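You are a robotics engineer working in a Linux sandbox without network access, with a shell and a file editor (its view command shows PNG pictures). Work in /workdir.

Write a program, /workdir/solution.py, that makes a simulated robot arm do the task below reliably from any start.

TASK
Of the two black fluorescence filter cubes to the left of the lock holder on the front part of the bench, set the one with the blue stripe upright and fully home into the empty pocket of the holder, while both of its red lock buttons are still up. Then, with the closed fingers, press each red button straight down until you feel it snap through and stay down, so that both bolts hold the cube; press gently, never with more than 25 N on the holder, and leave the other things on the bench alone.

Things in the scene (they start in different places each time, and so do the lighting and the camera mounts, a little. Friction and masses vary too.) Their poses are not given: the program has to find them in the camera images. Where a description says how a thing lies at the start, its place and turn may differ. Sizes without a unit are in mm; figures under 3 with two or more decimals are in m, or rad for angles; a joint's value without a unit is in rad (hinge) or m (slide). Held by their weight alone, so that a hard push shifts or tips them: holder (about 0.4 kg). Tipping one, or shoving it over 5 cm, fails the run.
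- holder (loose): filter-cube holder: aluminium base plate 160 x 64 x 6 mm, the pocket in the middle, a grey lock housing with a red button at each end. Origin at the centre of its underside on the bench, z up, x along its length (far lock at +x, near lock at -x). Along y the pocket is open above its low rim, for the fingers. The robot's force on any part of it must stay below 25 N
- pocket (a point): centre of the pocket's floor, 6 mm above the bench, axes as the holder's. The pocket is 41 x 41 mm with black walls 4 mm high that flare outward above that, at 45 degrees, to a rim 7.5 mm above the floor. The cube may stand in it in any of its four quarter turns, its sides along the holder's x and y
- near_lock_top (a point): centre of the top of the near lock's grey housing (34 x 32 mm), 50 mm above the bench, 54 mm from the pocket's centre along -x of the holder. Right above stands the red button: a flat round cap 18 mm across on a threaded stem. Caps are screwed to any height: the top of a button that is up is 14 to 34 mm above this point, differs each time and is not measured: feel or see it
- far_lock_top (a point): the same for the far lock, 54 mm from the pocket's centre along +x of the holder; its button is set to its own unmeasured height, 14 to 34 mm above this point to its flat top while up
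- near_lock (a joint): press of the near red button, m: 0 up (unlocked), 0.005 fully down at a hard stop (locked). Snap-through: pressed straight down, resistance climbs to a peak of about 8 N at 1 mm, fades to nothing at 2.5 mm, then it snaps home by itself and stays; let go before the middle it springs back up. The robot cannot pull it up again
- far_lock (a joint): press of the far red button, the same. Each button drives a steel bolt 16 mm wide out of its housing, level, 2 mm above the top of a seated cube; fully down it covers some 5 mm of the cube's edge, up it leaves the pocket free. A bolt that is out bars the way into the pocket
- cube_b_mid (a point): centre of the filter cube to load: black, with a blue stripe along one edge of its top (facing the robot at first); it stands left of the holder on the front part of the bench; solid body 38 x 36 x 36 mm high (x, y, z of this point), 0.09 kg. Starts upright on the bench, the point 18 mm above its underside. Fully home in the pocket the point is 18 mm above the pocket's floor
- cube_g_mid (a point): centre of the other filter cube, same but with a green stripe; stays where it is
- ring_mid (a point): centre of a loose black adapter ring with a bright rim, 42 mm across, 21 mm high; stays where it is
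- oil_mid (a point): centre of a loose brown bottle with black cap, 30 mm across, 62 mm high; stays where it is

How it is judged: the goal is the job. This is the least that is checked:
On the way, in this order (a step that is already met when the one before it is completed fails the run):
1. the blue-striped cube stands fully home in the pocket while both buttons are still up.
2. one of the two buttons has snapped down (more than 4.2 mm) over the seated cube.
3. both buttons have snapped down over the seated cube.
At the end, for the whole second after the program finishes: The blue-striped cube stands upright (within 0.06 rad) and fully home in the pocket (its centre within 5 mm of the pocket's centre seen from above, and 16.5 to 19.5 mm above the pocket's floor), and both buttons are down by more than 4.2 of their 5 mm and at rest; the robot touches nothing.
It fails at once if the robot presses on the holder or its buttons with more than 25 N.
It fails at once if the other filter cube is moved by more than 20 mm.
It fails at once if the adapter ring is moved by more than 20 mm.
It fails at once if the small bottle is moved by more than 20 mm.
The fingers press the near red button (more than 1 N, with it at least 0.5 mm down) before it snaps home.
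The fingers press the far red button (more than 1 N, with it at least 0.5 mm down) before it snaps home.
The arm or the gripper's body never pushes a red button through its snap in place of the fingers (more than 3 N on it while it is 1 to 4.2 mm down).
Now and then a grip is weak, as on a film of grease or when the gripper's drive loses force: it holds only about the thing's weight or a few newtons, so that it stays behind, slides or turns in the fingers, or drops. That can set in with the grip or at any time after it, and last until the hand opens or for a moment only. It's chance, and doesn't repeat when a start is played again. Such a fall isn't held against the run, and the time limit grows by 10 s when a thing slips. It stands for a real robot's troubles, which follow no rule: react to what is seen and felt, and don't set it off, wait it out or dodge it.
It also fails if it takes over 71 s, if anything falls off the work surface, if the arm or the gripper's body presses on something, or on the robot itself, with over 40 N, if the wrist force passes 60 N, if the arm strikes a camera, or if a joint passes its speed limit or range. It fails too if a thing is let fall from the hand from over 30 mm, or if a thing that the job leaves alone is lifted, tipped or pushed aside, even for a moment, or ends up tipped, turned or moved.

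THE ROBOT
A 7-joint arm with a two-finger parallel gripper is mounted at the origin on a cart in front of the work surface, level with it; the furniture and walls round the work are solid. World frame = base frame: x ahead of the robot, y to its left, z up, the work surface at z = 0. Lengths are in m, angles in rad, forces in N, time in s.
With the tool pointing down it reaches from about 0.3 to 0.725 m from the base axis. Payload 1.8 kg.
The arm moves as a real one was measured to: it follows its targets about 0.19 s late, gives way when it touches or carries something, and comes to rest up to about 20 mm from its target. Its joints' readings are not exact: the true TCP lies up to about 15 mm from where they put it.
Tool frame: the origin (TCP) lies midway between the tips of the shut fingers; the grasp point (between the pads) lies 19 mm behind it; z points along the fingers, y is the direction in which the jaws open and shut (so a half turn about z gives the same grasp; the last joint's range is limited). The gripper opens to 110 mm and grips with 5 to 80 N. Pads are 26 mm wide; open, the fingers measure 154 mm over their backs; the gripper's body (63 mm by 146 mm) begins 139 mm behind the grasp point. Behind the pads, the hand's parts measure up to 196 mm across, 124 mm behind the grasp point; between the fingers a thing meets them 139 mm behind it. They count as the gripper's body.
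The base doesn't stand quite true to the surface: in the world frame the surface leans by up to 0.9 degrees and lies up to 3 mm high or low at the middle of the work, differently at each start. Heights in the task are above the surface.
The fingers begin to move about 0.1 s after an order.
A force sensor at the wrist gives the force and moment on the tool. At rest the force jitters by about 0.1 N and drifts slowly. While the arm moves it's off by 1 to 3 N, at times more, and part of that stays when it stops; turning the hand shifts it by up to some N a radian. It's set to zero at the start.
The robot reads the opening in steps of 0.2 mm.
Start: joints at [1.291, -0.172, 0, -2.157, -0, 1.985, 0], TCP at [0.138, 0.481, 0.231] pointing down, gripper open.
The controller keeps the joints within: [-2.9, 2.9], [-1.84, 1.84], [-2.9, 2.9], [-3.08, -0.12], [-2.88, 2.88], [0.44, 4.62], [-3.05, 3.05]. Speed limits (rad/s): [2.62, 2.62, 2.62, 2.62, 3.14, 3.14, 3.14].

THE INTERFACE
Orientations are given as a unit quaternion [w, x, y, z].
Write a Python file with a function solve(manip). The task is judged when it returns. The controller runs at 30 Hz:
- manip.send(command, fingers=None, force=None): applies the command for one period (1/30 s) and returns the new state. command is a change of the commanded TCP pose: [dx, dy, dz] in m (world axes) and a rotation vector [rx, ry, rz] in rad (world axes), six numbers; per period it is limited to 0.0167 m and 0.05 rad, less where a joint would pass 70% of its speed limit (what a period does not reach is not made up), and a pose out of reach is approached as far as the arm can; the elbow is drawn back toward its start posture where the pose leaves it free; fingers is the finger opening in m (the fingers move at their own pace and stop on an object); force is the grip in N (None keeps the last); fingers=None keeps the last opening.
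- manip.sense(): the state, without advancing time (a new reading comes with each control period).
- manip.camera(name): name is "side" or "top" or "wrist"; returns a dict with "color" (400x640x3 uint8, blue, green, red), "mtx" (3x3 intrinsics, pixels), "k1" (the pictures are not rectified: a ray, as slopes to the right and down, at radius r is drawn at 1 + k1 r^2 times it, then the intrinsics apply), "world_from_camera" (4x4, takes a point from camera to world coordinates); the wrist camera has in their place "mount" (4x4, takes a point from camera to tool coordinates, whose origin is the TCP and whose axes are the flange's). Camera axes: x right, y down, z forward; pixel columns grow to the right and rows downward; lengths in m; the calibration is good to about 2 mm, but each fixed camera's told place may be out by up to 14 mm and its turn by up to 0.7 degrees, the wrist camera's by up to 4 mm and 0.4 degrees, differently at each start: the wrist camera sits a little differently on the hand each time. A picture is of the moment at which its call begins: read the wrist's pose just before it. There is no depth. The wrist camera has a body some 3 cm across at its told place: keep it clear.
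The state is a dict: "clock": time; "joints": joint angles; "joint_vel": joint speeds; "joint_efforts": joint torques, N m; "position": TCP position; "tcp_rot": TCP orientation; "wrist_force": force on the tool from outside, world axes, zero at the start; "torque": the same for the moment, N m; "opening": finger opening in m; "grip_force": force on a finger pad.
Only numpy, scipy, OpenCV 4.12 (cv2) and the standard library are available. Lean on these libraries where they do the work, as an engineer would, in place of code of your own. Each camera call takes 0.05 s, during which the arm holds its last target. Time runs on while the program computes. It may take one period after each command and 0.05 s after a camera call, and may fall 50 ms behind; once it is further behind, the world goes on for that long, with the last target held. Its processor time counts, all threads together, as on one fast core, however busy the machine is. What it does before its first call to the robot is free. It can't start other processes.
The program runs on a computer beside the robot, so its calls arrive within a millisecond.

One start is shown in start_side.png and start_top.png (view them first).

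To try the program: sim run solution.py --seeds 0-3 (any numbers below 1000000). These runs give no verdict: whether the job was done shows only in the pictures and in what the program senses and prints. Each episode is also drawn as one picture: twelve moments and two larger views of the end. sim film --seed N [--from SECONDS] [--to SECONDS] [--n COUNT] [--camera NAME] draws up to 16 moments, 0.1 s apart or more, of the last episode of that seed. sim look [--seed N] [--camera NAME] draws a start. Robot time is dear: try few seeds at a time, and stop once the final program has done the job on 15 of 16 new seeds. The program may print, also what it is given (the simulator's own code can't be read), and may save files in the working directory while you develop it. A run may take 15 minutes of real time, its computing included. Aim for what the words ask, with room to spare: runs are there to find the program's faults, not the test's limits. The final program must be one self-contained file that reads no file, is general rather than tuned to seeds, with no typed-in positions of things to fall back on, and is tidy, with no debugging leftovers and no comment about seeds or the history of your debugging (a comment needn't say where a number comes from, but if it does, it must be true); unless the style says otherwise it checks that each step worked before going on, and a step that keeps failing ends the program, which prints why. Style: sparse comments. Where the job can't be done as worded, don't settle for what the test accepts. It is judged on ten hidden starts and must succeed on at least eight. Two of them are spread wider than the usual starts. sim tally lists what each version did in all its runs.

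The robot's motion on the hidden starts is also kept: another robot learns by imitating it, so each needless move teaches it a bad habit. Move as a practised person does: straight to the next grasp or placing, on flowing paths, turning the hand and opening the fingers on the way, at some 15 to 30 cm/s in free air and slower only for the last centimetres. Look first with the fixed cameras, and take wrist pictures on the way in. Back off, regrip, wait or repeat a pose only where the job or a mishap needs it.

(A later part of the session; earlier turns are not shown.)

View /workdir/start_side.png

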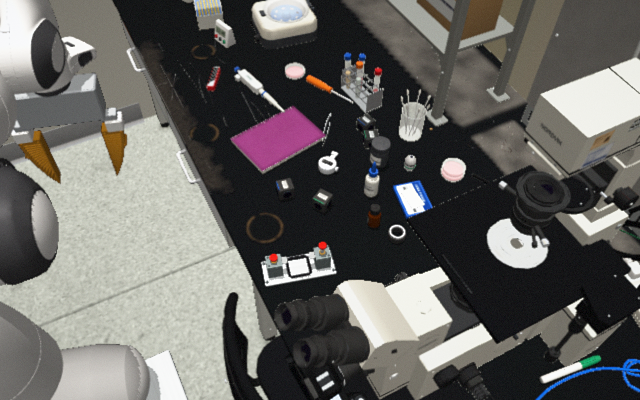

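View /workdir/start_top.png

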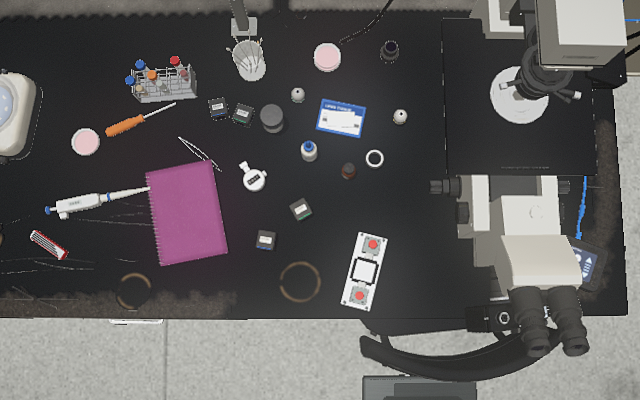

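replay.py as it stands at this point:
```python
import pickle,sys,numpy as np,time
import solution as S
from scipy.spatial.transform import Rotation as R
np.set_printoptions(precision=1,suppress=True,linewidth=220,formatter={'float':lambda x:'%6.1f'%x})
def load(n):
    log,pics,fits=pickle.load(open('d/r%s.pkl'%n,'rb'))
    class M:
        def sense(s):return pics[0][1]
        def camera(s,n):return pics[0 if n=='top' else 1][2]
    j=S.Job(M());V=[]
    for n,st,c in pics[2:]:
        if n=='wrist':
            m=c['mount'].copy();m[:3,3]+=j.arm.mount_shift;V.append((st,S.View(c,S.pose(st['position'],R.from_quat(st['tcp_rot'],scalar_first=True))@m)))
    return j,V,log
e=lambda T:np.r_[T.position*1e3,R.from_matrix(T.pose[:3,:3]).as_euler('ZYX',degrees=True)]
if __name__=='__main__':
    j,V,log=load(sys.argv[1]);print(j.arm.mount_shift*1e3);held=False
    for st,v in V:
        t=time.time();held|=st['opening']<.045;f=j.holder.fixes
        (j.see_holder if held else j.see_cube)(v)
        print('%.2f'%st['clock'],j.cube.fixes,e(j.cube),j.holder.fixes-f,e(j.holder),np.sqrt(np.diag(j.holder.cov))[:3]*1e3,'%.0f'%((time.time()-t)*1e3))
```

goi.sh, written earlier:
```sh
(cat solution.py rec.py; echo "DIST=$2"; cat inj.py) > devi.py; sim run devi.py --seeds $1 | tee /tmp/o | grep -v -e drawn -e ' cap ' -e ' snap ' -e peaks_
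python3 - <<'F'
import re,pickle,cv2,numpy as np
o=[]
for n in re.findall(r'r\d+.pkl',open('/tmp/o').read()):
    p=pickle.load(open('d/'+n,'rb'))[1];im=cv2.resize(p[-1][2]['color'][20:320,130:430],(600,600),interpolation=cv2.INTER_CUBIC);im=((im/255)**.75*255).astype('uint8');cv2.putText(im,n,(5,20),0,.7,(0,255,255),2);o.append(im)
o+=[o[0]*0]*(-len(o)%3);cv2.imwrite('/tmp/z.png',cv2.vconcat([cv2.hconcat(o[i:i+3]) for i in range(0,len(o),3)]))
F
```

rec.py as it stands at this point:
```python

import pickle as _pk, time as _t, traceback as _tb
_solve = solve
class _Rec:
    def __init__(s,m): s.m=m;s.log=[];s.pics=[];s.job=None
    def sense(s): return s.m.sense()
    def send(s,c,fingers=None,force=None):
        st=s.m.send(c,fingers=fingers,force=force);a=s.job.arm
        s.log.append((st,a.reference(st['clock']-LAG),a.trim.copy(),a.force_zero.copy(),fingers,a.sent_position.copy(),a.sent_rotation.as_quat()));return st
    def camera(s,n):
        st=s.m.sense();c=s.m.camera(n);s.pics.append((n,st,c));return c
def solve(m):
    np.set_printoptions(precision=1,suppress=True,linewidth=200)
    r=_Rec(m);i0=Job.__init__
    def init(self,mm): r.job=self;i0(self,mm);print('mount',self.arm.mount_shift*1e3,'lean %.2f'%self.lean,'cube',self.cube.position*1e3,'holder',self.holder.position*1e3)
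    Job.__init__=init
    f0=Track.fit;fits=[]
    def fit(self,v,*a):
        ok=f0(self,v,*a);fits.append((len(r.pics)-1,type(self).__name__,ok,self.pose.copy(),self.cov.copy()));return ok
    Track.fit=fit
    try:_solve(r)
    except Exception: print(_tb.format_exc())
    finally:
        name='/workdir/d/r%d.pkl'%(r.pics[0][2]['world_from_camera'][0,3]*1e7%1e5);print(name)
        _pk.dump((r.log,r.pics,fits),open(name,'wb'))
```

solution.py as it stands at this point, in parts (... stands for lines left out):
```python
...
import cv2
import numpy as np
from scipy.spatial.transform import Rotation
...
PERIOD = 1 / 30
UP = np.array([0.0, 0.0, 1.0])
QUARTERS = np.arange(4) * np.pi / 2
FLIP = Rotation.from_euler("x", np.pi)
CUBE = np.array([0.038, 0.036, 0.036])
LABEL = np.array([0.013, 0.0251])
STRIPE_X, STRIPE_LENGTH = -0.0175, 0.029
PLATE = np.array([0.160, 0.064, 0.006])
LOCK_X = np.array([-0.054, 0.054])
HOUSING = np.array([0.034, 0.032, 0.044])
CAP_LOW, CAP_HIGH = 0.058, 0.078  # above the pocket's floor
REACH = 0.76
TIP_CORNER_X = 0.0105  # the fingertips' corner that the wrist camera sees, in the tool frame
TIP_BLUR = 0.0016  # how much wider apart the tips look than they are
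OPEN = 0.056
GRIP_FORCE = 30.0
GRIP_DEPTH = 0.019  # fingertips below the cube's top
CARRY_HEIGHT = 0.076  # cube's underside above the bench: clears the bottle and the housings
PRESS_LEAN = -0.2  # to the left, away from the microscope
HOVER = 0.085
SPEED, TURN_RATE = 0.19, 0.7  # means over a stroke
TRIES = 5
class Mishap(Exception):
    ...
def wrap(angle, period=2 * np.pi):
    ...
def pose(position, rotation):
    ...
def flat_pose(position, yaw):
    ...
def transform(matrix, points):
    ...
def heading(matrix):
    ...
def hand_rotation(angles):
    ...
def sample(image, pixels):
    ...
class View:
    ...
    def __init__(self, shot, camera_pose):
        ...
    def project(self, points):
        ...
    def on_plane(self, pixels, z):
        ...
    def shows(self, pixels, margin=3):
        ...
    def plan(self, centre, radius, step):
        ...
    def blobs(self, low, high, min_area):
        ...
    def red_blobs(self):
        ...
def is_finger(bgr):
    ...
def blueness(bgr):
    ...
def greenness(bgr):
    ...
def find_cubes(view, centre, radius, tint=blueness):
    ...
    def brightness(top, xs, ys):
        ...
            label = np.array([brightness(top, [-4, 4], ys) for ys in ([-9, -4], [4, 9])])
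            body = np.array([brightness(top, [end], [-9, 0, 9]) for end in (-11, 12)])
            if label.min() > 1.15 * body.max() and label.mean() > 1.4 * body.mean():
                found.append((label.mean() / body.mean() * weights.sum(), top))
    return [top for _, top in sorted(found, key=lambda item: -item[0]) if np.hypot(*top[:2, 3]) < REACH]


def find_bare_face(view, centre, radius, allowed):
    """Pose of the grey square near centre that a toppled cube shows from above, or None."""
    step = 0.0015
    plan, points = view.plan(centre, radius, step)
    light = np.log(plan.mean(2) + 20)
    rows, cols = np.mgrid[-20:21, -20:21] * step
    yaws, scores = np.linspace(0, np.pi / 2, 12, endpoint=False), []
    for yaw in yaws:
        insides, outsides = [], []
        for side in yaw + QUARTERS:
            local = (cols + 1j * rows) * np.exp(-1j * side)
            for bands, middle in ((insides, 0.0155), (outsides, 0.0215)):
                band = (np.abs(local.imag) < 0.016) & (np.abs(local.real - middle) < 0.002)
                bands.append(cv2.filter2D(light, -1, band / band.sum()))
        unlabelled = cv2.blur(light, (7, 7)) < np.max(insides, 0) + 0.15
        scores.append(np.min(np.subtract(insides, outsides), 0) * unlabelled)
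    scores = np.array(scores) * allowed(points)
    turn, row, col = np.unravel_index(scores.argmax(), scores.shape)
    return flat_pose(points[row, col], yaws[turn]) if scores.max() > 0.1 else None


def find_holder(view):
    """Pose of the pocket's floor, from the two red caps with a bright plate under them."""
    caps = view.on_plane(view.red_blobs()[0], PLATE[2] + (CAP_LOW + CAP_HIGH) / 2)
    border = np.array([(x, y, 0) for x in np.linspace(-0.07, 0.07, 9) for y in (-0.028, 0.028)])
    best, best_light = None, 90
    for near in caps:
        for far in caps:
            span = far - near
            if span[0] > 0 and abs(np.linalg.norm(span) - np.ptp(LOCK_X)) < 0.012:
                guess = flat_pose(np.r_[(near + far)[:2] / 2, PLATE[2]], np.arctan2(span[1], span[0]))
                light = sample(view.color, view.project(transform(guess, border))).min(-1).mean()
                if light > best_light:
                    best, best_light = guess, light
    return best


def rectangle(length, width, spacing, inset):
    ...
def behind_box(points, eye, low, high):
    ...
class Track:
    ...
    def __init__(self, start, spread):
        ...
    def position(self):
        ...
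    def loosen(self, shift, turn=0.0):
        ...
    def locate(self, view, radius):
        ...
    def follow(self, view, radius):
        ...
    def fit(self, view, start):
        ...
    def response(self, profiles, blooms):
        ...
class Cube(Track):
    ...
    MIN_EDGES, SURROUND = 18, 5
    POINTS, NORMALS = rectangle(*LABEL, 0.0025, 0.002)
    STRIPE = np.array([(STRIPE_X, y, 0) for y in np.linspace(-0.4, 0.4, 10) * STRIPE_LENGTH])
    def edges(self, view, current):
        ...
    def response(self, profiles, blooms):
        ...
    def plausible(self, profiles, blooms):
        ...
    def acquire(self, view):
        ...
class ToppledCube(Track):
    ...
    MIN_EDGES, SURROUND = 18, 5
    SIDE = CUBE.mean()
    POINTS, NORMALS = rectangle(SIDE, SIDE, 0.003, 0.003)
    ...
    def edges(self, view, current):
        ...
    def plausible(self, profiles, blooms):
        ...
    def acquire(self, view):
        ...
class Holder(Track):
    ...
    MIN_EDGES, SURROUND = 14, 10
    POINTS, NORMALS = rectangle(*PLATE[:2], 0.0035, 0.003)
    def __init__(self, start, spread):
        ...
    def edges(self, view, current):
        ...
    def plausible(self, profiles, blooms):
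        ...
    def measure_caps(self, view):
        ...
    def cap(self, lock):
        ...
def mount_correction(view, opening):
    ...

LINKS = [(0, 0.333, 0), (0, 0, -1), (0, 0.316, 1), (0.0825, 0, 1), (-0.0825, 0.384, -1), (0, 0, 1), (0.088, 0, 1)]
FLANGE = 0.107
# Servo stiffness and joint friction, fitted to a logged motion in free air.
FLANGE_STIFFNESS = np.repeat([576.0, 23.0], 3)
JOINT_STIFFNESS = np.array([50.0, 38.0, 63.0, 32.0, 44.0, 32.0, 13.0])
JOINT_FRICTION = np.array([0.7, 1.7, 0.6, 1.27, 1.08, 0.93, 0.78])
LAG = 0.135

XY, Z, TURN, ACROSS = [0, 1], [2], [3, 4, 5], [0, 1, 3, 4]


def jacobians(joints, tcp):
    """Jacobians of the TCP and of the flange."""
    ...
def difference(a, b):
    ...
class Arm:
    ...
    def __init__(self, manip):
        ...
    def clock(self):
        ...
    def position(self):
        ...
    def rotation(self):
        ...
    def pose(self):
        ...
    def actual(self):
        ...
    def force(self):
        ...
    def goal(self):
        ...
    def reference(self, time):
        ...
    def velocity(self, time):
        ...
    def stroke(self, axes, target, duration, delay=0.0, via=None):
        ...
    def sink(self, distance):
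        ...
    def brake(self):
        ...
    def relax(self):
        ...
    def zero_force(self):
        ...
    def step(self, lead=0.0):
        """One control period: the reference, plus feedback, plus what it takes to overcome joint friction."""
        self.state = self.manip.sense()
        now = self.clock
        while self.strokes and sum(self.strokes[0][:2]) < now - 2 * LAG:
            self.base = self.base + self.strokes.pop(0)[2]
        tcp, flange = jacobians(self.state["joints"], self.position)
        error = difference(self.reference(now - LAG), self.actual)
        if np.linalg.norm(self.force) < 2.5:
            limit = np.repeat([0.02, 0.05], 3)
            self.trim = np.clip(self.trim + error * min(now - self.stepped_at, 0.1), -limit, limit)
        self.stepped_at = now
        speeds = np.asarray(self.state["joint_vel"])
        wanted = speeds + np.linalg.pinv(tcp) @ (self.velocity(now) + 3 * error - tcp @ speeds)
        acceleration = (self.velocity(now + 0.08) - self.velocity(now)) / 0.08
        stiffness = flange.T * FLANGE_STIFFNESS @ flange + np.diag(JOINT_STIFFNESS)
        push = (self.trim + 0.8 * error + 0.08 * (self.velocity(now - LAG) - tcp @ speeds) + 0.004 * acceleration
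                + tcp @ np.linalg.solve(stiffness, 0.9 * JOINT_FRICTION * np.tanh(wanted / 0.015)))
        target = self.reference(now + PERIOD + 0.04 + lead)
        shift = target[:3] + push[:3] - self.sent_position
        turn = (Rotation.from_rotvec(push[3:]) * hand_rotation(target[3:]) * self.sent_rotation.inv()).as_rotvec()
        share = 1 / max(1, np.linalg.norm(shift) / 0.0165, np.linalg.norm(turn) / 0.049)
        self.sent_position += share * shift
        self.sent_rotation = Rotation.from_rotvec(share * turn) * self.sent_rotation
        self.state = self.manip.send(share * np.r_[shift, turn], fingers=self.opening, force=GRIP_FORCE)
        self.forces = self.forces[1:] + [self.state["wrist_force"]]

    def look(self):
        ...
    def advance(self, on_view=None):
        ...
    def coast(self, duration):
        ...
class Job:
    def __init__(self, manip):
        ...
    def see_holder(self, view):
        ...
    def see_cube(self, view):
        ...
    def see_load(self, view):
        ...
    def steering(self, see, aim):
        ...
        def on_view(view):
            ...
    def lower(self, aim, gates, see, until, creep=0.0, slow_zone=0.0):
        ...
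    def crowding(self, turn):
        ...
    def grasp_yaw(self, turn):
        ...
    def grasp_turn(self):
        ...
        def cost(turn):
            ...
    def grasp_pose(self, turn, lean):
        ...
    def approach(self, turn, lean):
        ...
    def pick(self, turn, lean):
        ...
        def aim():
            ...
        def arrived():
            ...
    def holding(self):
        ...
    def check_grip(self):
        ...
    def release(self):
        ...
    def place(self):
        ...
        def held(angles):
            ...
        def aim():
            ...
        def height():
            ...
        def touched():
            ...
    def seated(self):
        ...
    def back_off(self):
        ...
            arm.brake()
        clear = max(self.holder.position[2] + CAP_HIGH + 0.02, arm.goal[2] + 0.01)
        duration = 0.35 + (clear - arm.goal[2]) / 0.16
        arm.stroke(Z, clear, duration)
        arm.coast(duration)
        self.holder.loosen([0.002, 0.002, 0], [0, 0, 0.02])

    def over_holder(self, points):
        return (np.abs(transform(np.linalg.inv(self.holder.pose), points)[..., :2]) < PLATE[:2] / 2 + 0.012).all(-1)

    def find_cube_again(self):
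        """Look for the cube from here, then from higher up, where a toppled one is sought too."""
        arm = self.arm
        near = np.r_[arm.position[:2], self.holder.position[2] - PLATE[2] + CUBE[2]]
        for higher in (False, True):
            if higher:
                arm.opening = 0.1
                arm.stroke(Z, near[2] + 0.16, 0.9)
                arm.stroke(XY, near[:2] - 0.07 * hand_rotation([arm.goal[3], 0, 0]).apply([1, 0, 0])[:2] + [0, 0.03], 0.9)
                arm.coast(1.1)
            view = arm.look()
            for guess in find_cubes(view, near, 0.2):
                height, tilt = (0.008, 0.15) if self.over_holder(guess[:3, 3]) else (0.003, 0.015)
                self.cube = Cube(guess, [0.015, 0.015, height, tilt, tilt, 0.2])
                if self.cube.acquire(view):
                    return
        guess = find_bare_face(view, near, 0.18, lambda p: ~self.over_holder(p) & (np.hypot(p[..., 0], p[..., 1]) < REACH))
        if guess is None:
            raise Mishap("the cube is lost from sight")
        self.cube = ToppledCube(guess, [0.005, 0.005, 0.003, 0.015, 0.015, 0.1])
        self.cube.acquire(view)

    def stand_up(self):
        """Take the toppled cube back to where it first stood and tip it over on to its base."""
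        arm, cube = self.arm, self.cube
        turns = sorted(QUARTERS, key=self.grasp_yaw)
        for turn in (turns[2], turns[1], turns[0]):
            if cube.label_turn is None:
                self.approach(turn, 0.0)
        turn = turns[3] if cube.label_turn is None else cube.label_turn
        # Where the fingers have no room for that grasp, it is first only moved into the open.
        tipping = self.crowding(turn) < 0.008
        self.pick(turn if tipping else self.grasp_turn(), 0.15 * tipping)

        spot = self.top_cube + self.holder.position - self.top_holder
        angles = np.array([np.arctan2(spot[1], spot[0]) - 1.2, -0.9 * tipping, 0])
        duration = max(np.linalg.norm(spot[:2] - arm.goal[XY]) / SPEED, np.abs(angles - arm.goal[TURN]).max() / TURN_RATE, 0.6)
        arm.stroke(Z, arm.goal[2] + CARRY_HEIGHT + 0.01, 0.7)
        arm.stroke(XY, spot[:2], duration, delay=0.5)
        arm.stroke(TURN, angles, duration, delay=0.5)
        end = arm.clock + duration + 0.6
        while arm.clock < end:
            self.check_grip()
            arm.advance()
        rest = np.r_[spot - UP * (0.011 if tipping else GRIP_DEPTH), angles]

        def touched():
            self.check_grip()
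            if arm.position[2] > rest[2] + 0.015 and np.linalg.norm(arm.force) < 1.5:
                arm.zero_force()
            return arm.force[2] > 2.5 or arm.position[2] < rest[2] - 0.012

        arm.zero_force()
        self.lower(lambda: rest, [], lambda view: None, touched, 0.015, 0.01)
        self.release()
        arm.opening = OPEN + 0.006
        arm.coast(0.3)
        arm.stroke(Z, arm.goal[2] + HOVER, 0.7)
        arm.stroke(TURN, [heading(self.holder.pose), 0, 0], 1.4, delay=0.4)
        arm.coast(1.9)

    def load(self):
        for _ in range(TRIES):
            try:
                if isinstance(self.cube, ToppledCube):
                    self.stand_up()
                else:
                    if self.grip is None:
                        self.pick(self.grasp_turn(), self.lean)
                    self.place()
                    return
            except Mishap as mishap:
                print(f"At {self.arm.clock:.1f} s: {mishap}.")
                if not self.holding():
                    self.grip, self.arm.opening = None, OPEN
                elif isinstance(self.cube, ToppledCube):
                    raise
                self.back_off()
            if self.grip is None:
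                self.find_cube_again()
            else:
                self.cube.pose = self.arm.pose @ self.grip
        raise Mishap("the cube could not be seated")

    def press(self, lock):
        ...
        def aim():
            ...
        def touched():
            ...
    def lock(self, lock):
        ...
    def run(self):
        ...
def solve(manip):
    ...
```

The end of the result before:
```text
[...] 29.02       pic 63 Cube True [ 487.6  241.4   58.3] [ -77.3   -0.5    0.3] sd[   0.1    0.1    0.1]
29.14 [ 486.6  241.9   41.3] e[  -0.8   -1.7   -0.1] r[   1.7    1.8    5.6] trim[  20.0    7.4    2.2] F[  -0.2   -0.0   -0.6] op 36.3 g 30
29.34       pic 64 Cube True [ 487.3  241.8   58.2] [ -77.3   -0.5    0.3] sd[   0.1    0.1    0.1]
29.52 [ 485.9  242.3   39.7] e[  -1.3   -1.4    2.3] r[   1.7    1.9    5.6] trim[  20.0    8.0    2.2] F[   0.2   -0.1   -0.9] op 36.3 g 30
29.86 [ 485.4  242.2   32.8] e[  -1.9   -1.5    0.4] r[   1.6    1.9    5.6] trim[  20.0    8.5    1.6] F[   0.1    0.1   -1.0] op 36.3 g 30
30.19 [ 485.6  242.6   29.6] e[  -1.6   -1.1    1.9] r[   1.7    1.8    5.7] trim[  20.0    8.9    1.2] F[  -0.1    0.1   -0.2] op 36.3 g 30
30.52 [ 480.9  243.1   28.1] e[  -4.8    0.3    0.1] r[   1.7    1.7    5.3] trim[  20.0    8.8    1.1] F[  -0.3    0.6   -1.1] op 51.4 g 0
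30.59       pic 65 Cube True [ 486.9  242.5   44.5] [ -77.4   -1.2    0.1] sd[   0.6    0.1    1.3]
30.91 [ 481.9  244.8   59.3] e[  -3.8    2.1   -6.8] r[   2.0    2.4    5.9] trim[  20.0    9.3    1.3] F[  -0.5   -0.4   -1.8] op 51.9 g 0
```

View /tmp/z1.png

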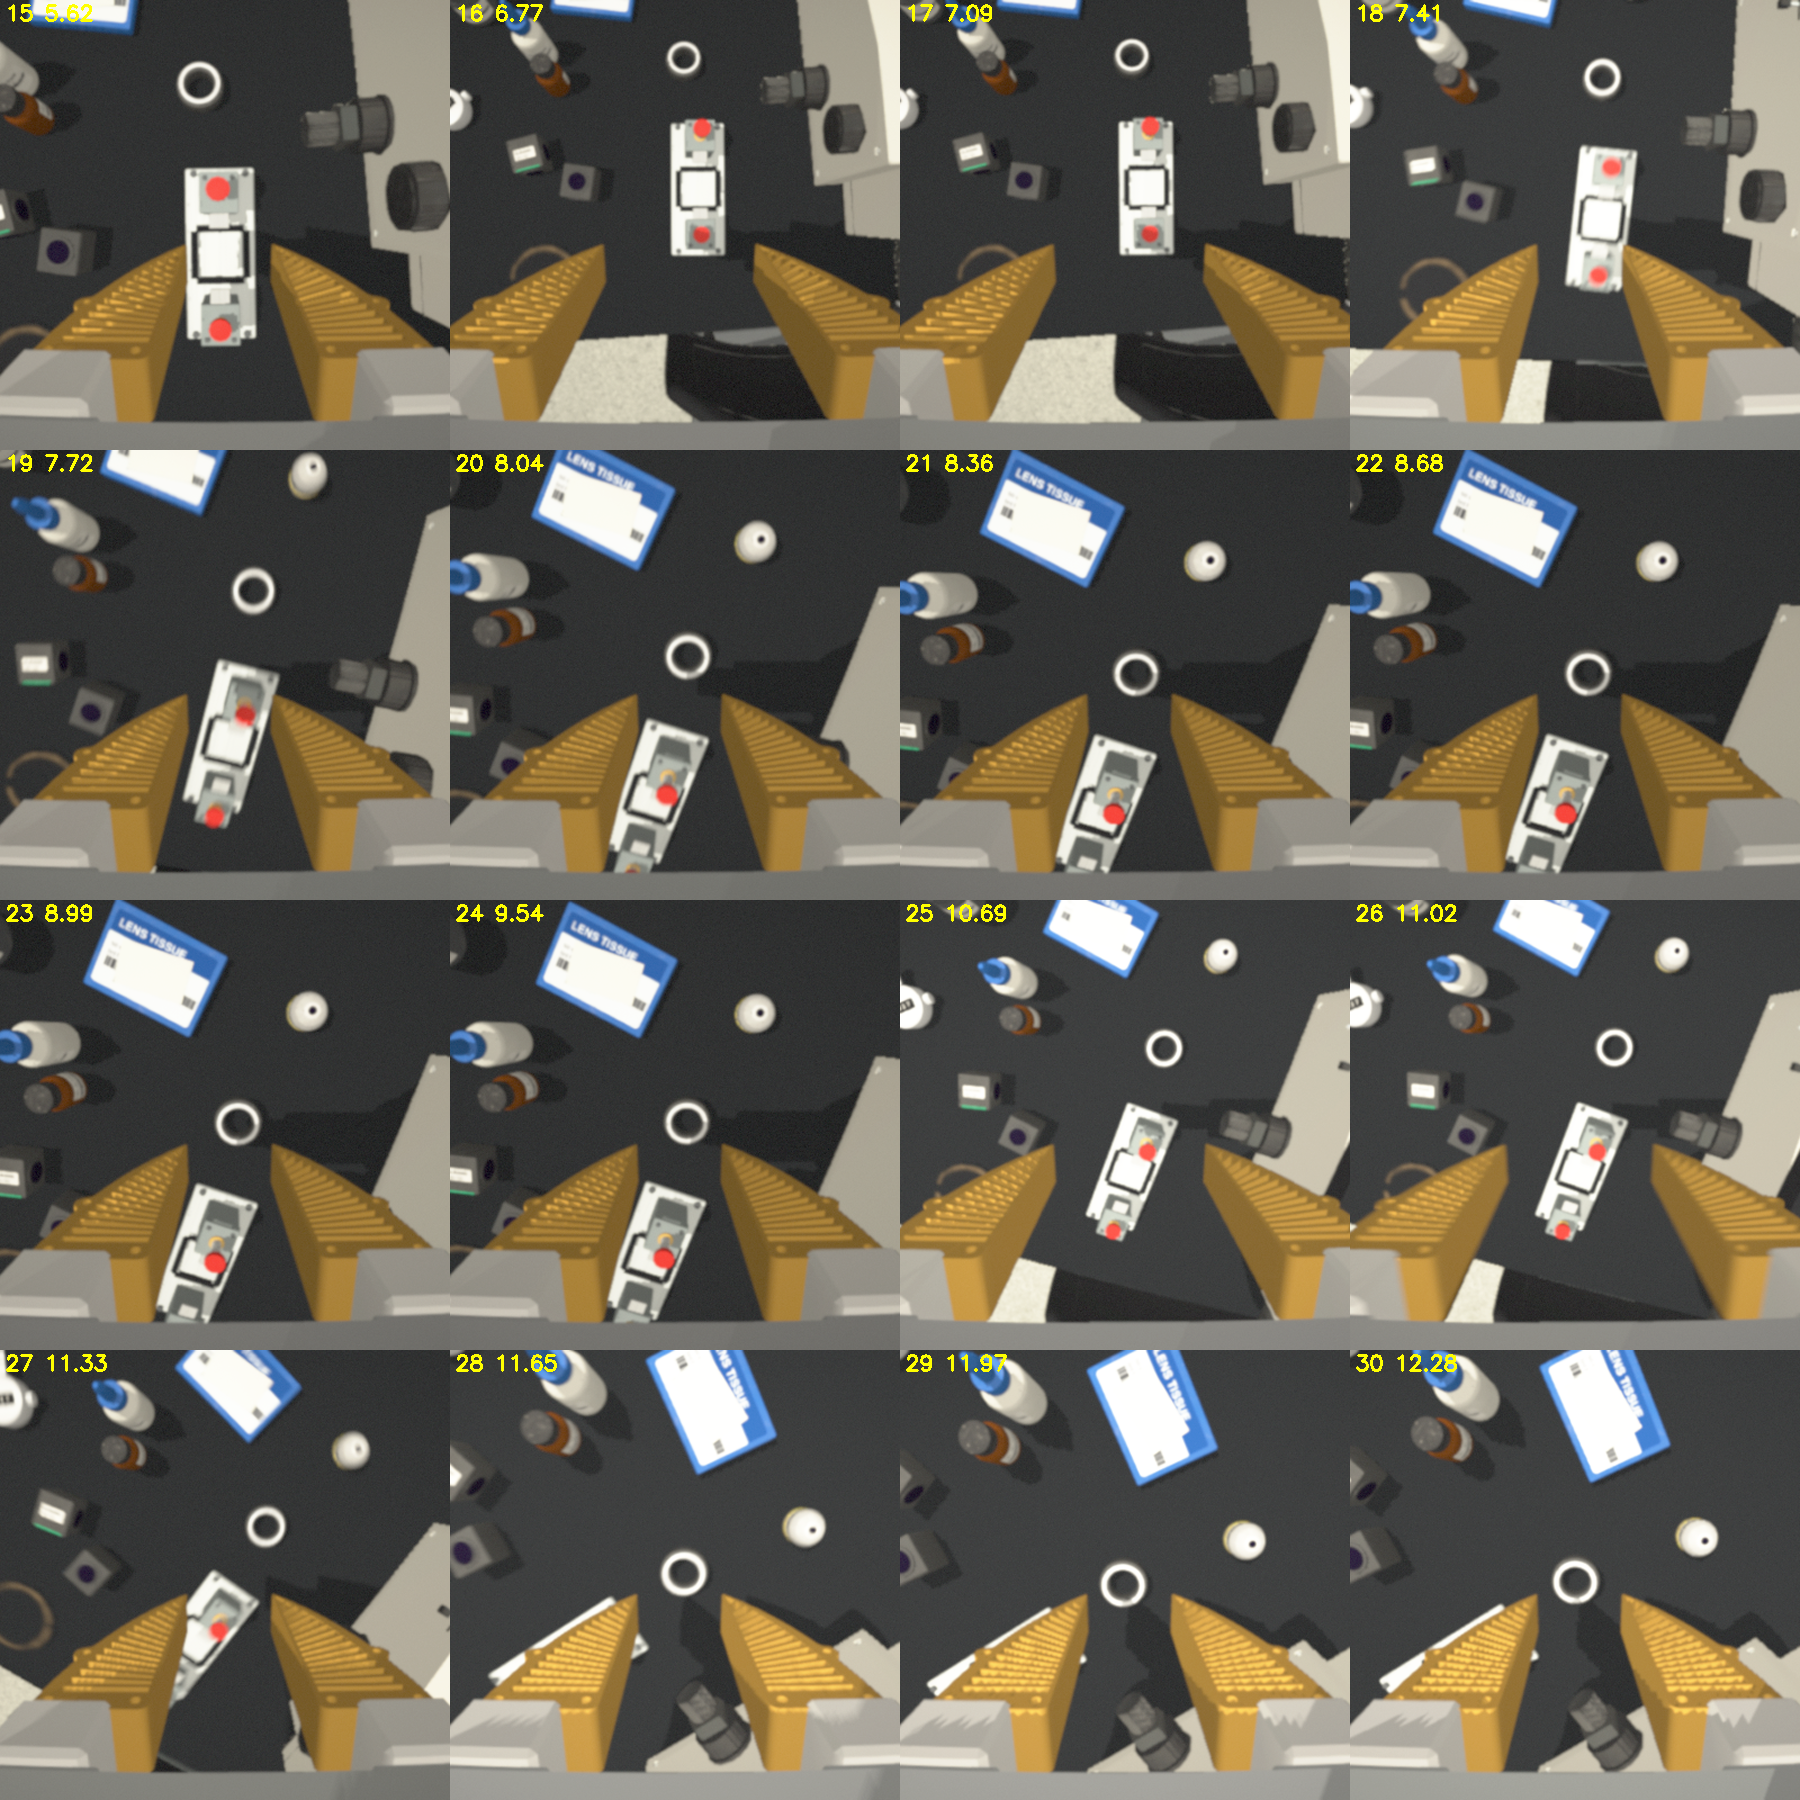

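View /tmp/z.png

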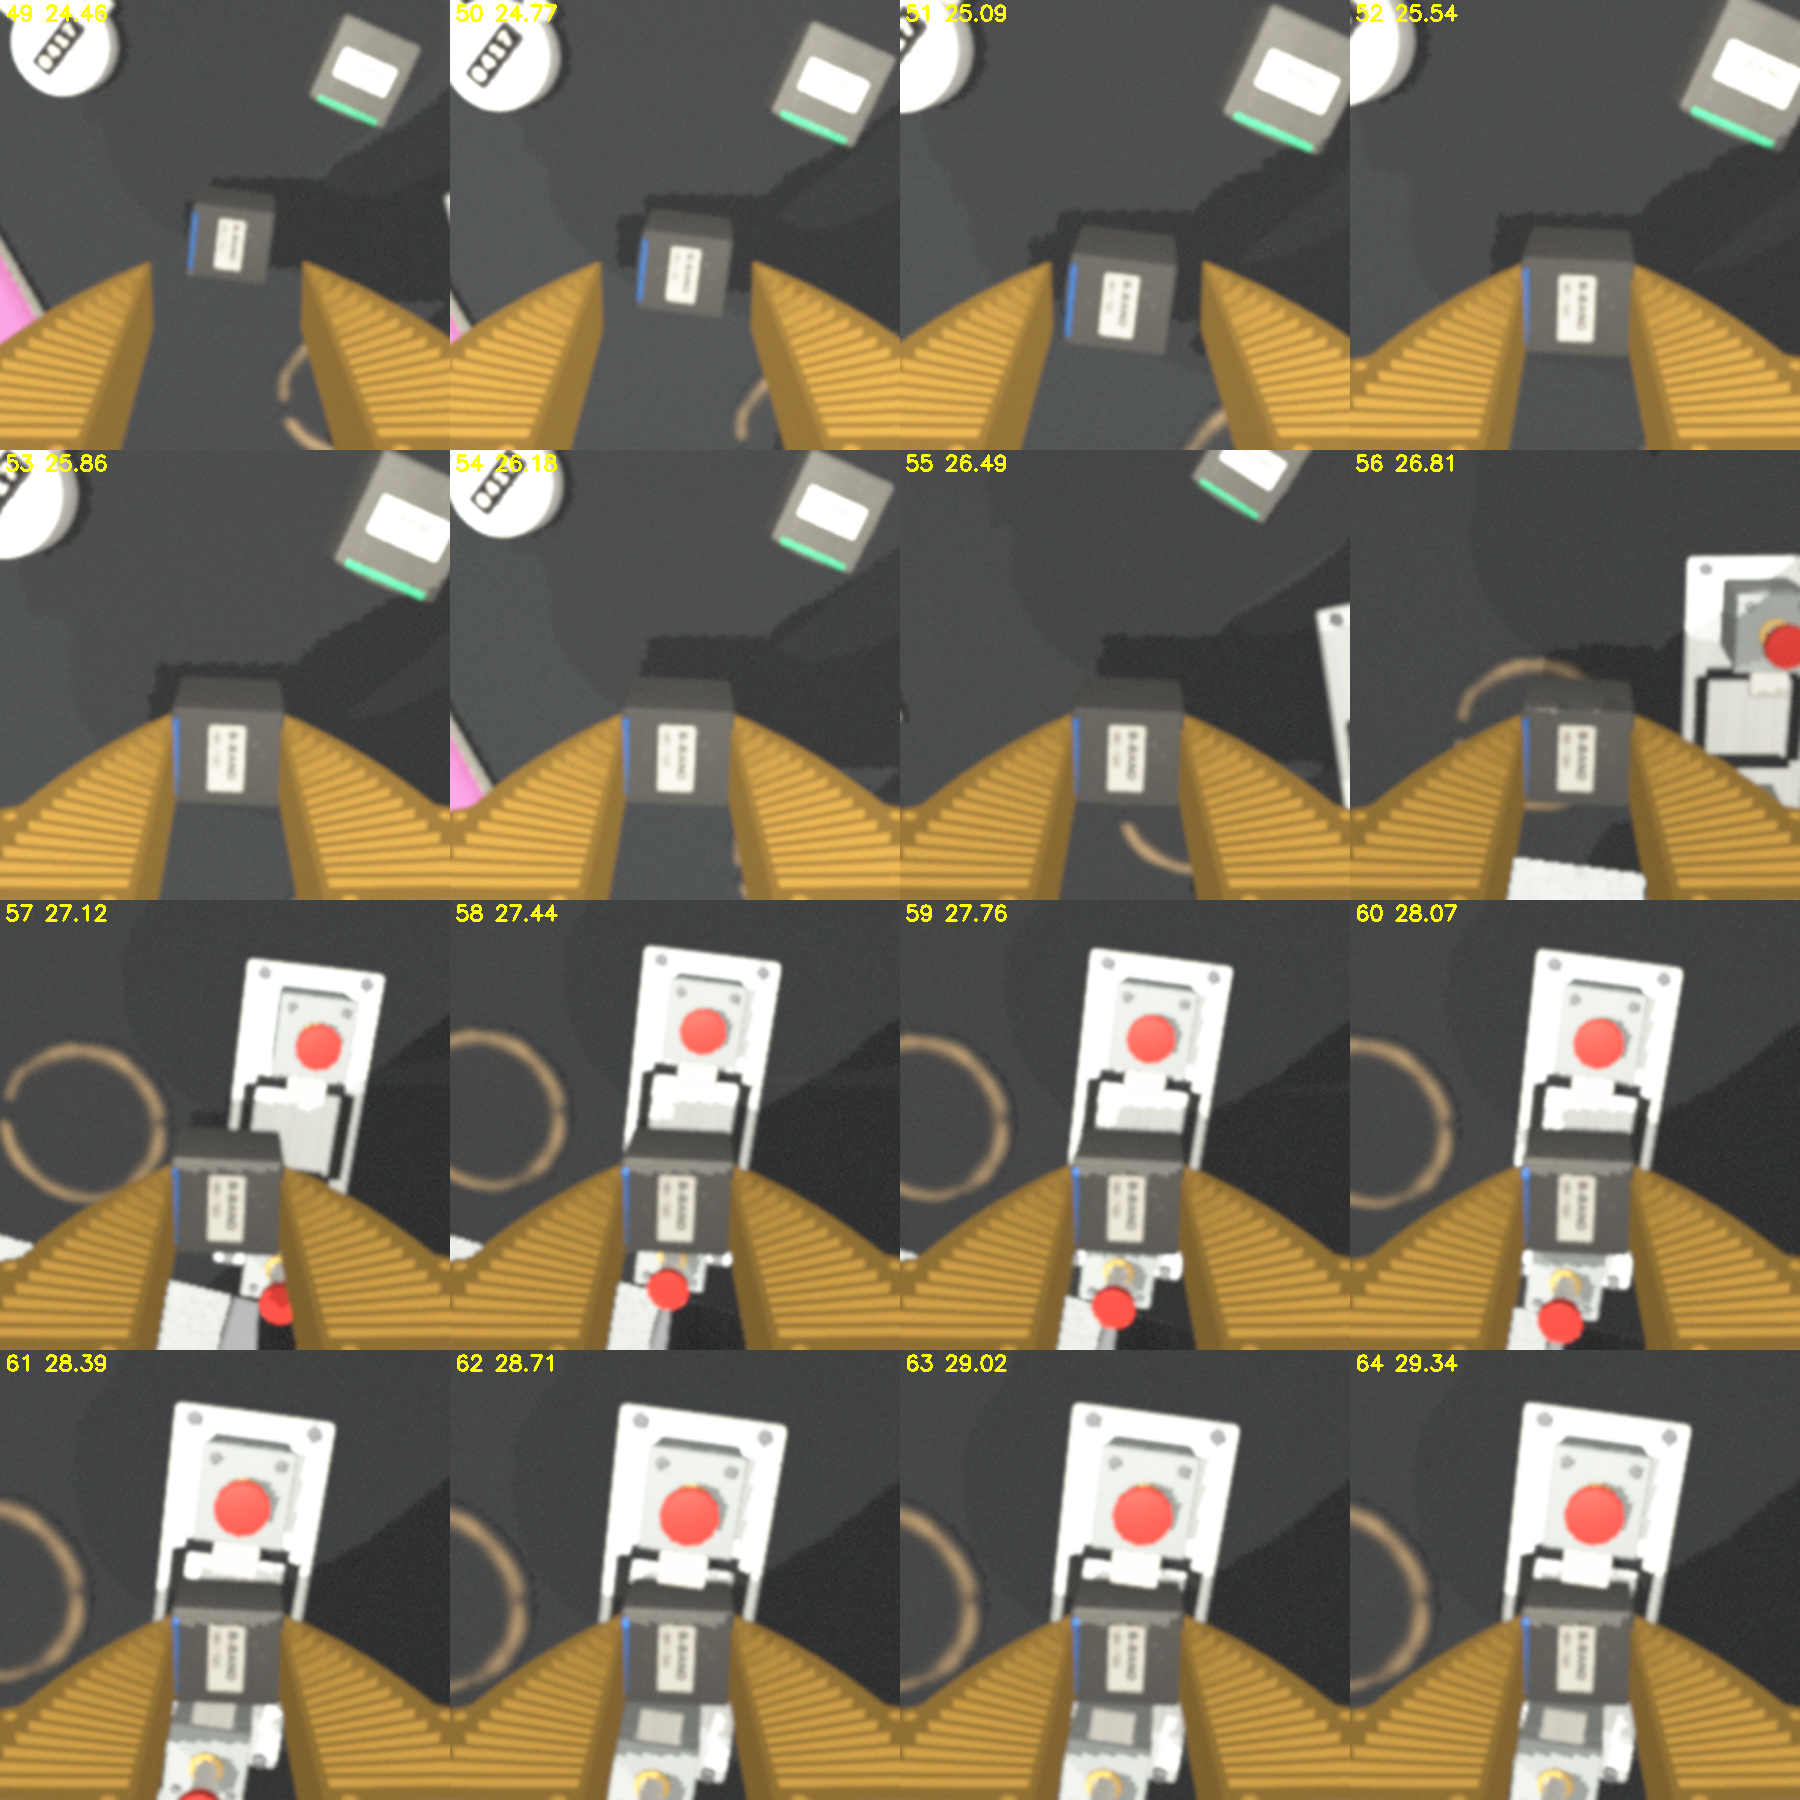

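```bash
cd /workdir; rm -f d/r4274.pkl; python3 - <<'E'
exec(open('ed.py').read())
between("def find_bare_face","def find_holder",'''def find_bare_faces(view, centre, radius):
    """Poses of the plain grey squares near centre, such as a toppled cube shows from above, best first."""
    step = 0.0015
    plan, points = view.plan(centre, radius, step)
    light = np.log(plan.mean(2) + 20)
    rows, cols = np.mgrid[-20:21, -20:21] * step
    yaws, scores = np.linspace(0, np.pi / 2, 12, endpoint=False), []
    for yaw in yaws:
        insides, outsides = [], []
        for side in yaw + QUARTERS:
            local = (cols + 1j * rows) * np.exp(-1j * side)
            for bands, middle in ((insides, 0.0155), (outsides, 0.0215)):
                band = (np.abs(local.imag) < 0.016) & (np.abs(local.real - middle) < 0.002)
                bands.append(cv2.filter2D(light, -1, band / band.sum()))
        nothing_white = cv2.dilate(light, np.ones((21, 21))) < np.minimum(np.max(insides, 0) + 0.45, np.log(220))
        scores.append(np.min(np.subtract(insides, outsides), 0) * nothing_white)
    best, turn = np.max(scores, 0), np.argmax(scores, 0)
    peaks = (best > 0.08) & (best == cv2.dilate(best, np.ones((15, 15))))
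    peaks &= np.hypot(points[..., 0], points[..., 1]) < REACH
    return [flat_pose(points[peaks][k], yaws[turn[peaks][k]]) for k in np.argsort(-best[peaks])]


''')
between("        guess = find_bare_face(","    def stand_up",'''        for guess in find_bare_faces(view, near, 0.2):
            self.cube = ToppledCube(guess, [0.005, 0.005, 0.003, 0.015, 0.015, 0.1])
            if not self.over_holder(guess[:3, 3]) and self.cube.acquire(view):
                return
        raise Mishap("the cube is lost from sight")

''')
rp("                arm.opening = 0.1\n","")
rp("""            if self.grip is None:
                self.find_cube_again()
""","""            if self.grip is None:
                self.find_cube_again()
                self.arm.step()
""")
rp("    def over_holder(self, points):\n        return (np.abs(transform(np.linalg.inv(self.holder.pose), points)[..., :2]) < PLATE[:2] / 2 + 0.012).all(-1)","    def over_holder(self, point):\n        return (np.abs(transform(np.linalg.inv(self.holder.pose), point)[:2]) < PLATE[:2] / 2 + 0.012).all()")
rp("        wanted = speeds + np.linalg.pinv(tcp) @","        inverse = np.linalg.pinv(tcp)\n        wanted = speeds + inverse @")
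rp("""        share = 1 / max(1, np.linalg.norm(shift) / 0.0165, np.linalg.norm(turn) / 0.049)
""","""        # Keep within what the controller takes in one period, so that none of the command is lost.
        share = 1 / max(1, np.linalg.norm(shift) / 0.0165, np.linalg.norm(turn) / 0.049,
                        np.abs(inverse @ np.r_[shift, turn] / JOINT_STEP).max())
""")
rp("LAG = 0.135","JOINT_STEP = 0.58 * PERIOD * np.array([2.62, 2.62, 2.62, 2.62, 3.14, 3.14, 3.14])\nLAG = 0.135")
rp("np.repeat([0.02, 0.05], 3)","np.repeat([0.035, 0.15], 3)")
rp("np.abs(angles - arm.goal[TURN]).max() / TURN_RATE, 0.6)","np.linalg.norm(angles - arm.goal[TURN]) / TURN_RATE, 0.6)")
rp("[heading(self.holder.pose), 0, 0], 1.4, delay=0.4)\n        arm.coast(1.9)","[heading(self.holder.pose), 0, 0], 2.0, delay=0.4)\n        arm.coast(2.4)")
save()
E
sed -i "s/        _pk.dump((r.log,r.pics,fits),open(name,'wb'))/        import gzip;_pk.dump((r.log,r.pics,fits),gzip.open(name+'.gz','wb',1)) if len(r.pics)>70 else _pk.dump((r.log,r.pics,fits),open(name,'wb'))/" rec.py
sed -i "s/^python3 - <<'F'/gunzip -f d\/*.gz 2>\/dev\/null; python3 - <<'F'/" goi.sh
python3 - <<'E'
from replay import *
for n,ts in(('48607',(6.77,10.69)),('28935',(6.3,)),('37847',(6.4,12))):
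    j,V,log=load(n)
    for t in ts:
        st,v=min((x for x in V if x[0]['position'][2]>.18),key=lambda x:abs(x[0]['clock']-t))
        for g in S.find_bare_faces(v,np.r_[st['position'][:2]+[.07,0],.042],.2):
            c=S.ToppledCube(g,[0.005, 0.005, 0.003, 0.015, 0.015, 0.1]);print(n,st['clock'],c.acquire(v),e(c),c.label_turn)
E
sh goi.sh 112,116,118,119 "[.1]"
```

View /tmp/z.png

```text
48607 6.7667 True [ 575.6  288.1   41.8   76.7    0.3   -0.1] None
48607 6.7667 False [ 565.8  -18.5   42.0   45.0    0.0    0.0] None
48607 6.7667 False [ 664.8   41.5   42.0   15.0    0.0    0.0] None
48607 6.7667 False [ 564.3    2.5   42.0   45.0    0.0    0.0] None
48607 6.7667 False [ 381.3   95.5   42.0   37.5    0.0    0.0] None
48607 6.7667 True [ 662.7   15.0   42.0   84.2    0.0    0.1] None
48607 6.7667 False [ 390.3  125.5   42.0   45.0    0.0    0.0] None
48607 6.7667 False [ 457.8  326.5   42.0   67.5    0.0    0.0] None
48607 6.7667 False [ 613.8   14.5   42.0   52.5    0.0    0.0] None
48607 6.7667 False [ 457.8   64.0   42.0   22.5    0.0    0.0] None
48607 6.7667 False [ 447.3   46.0   42.0   15.0    0.0    0.0] None
48607 6.7667 False [ 618.3   -2.0   42.0    0.0    0.0    0.0] None
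48607 6.7667 False [ 477.3  310.0   42.0   67.5    0.0    0.0] None
48607 10.6917 True [ 578.6  281.3   41.1   77.0    0.2    0.2] None
48607 10.6917 False [ 655.4   34.9   42.0    7.5    0.0    0.0] None
48607 10.6917 False [ 626.9  -31.1   42.0   45.0    0.0    0.0] None
48607 10.6917 False [ 571.4  258.4   42.0   67.5    0.0    0.0] None
48607 10.6917 False [ 544.4  274.9   42.0   75.0    0.0    0.0] None
48607 10.6917 False [ 653.9  -31.1   42.0   45.0    0.0    0.0] None
48607 10.6917 False [ 511.4  289.9   42.0   15.0    0.0    0.0] None
48607 10.6917 False [ 598.4  285.4   42.0   22.5    0.0    0.0] None
28935 6.5667 True [ 457.3  396.7   41.9   39.0   -0.1   -0.3] None
28935 6.5667 False [ 371.8  126.0   42.0   52.5    0.0    0.0] None
28935 6.5667 False [ 449.8  370.5   42.0    0.0    0.0    0.0] None
28935 6.5667 False [ 388.3  153.0   42.0   45.0    0.0    0.0] None
37847 6.6333 True [ 519.5  220.4   42.2   77.2    0.2    0.0] None
37847 6.6333 False [ 309.9  -68.3   42.0   45.0    0.0    0.0] None
37847 6.6333 False [ 566.4   -8.3   42.0   45.0    0.0    0.0] None
37847 6.6333 False [ 386.4   33.7   42.0   45.0    0.0    0.0] None
37847 6.6333 False [ 389.4   66.7   42.0   45.0    0.0    0.0] None
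37847 6.6333 False [ 389.4   90.7   42.0   45.0    0.0    0.0] None
37847 12.0583 True [ 521.7  222.3   43.1   76.9   -0.0   -0.0] None
37847 12.0583 False [ 664.6   28.1   42.0   15.0    0.0    0.0] None
37847 12.0583 False [ 480.1  133.1   42.0   37.5    0.0    0.0] None
37847 12.0583 False [ 459.1  377.6   42.0   67.5    0.0    0.0] None
37847 12.0583 False [ 709.6   76.1   42.0   82.5    0.0    0.0] None
37847 12.0583 False [ 729.1   49.1   42.0   82.5    0.0    0.0] None
seed 112: ran (62.86 s, 1.14 s of it while the program computed)
  peaks (forces smoothed over 0.04 s; joint_speed as a share of its limit): {'wrist_N': 12.78, 'joint_speed': 0.72}
  printed:
    mount [-3.4 -0.9  1.2] lean -0.15 cube [539.  403.5  36. ] holder [553.6 171.4   6.1]
    grip 3.35 0.033884000000000004 29.992223146684545 [ -0.7   0.5 -18.6]
    DROP 0.1 at 4.73
    moved 4.9333 True [ -0.8  -0.2 -17.7] [-5.7  9.6 -0. ]
    At 5.2 s: the cube slipped out of the fingers.
    grip 14.07 0.035948 29.898231737315655 [ -1.5   0.2 -17.9]
    grip 35.96 0.033884000000000004 29.99899469603406 [ -0.9  -0.7 -19.1]
    grip 49.38 0.033884000000000004 29.99363087117672 [  3.4   0.5 -17.3]
    touch 53.23 [-0.4  0.6 -0.1] [-0.7 -0.   4.3]
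    seat 53.36 [ 0.6  0.8 -0.1] [-0.6 -0.   4.9]
    seated [ 1.1  1.2 33.6] [ 0.1 -1.8 -0. ]
    The cube is seated and both buttons have snapped down.
    /workdir/d/r48607.pkl
seed 116: ran (63.82 s, 1.15 s of it while the program computed)
  peaks (forces smoothed over 0.04 s; joint_speed as a share of its limit): {'wrist_N': 10.59, 'joint_speed': 0.68}
  printed:
    mount [-5.5  3.2 -0.9] lean -0.03 cube [500.4 317.5  36. ] holder [519.  133.3   6. ]
    grip 3.28 0.033884000000000004 30.001194812357426 [ -1.5   0.2 -18.5]
    DROP 0.1 at 4.52
    moved 4.8667 False [0. 0. 0.] [15.9 -0.9 -0.2]
    At 5.0 s: the cube slipped out of the fingers.
    grip 20.44 0.033884000000000004 29.99996325492475 [ -2.1   0.6 -20.2]
    grip 40.49 0.033884000000000004 29.99220116579597 [ -2.4  -1.5 -19. ]
    grip 50.94 0.03612 29.938762346064323 [ -0.2  -0.3 -19.2]
    touch 54.61 [-0.6  0.4 -1.7] [-0.5  0.6  4.1]
    seat 54.74 [ 0.3  0.8 -1.7] [-0.7 -0.4  4.6]
    seated [ 1.7 -0.  34.5] [-90.2   0.7  -0. ]
    The cube is seated and both buttons have snapped down.
    /workdir/d/r4274.pkl
seed 118: ran (21.23 s)
  peaks (forces smoothed over 0.04 s; joint_speed as a share of its limit): {'wrist_N': 11.89, 'joint_speed': 0.51}
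  printed:
    mount [-2.6  2.4 -0.1] lean -0.32 cube [603.5 302.6  36. ] holder [603.7 189.3   6. ]
    grip 4.40 0.03612 29.92940560752686 [  1.2   0.6 -18.1]
    DROP 0.1 at 5.43
    moved 5.6667 True [  1.6  -0.2 -40. ] [63.3 -1.  -5.3]
    At 5.8 s: the cube slipped out of the fingers.
    grip 9.40 0.035948 30.006711668720527 [  2.8   0.3 -17.8]
    touch 12.52 [-0.4 -0.1 -0.5] [-1.9 -2.   5.5]
    seat 12.52 [-0.4 -0.1 -0.5] [-1.9 -2.   5.5]
    seated [ 1.2  0.4 36.1] [90.1  0.6  0.8]
    The cube is seated and both buttons have snapped down.
    /workdir/d/r39374.pkl
seed 119: ran (47.56 s, 1.43 s of it while the program computed)
  peaks (forces smoothed over 0.04 s; joint_speed as a share of its limit): {'wrist_N': 12.22, 'joint_speed': 0.71}
  printed:
    mount [ 2.3 -0.2  2.7] lean -0.26 cube [435.3 398.6  36. ] holder [586.3 225.5   6. ]
    grip 2.87 0.035948 29.987576326061856 [  1.7  -0.2 -17.6]
    DROP 0.1 at 4.25
    moved 4.45 True [  0.4   0.4 -15.3] [-96.3  -1.4  -1.5]
    At 4.7 s: the cube slipped out of the fingers.
    grip 11.73 0.034056 29.99148034574432 [ -2.1  -0.  -18. ]
    grip 23.29 0.034228 29.983423066087198 [ -2.8   0.2 -17.9]
    grip 33.66 0.034056 29.968718239360896 [  2.2   0.1 -18.5]
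    touch 37.48 [ 0.6  0.  -1. ] [-1.6 -0.2  4.3]
    seat 37.51 [ 0.6  0.2 -1.2] [-1.5 -1.2  5. ]
    seated [ 2.4  0.3 36.1] [-180.    -3.5   -0.6]
    The cube is seated and both buttons have snapped down.
    /workdir/d/r8834.pkl
4 run
```

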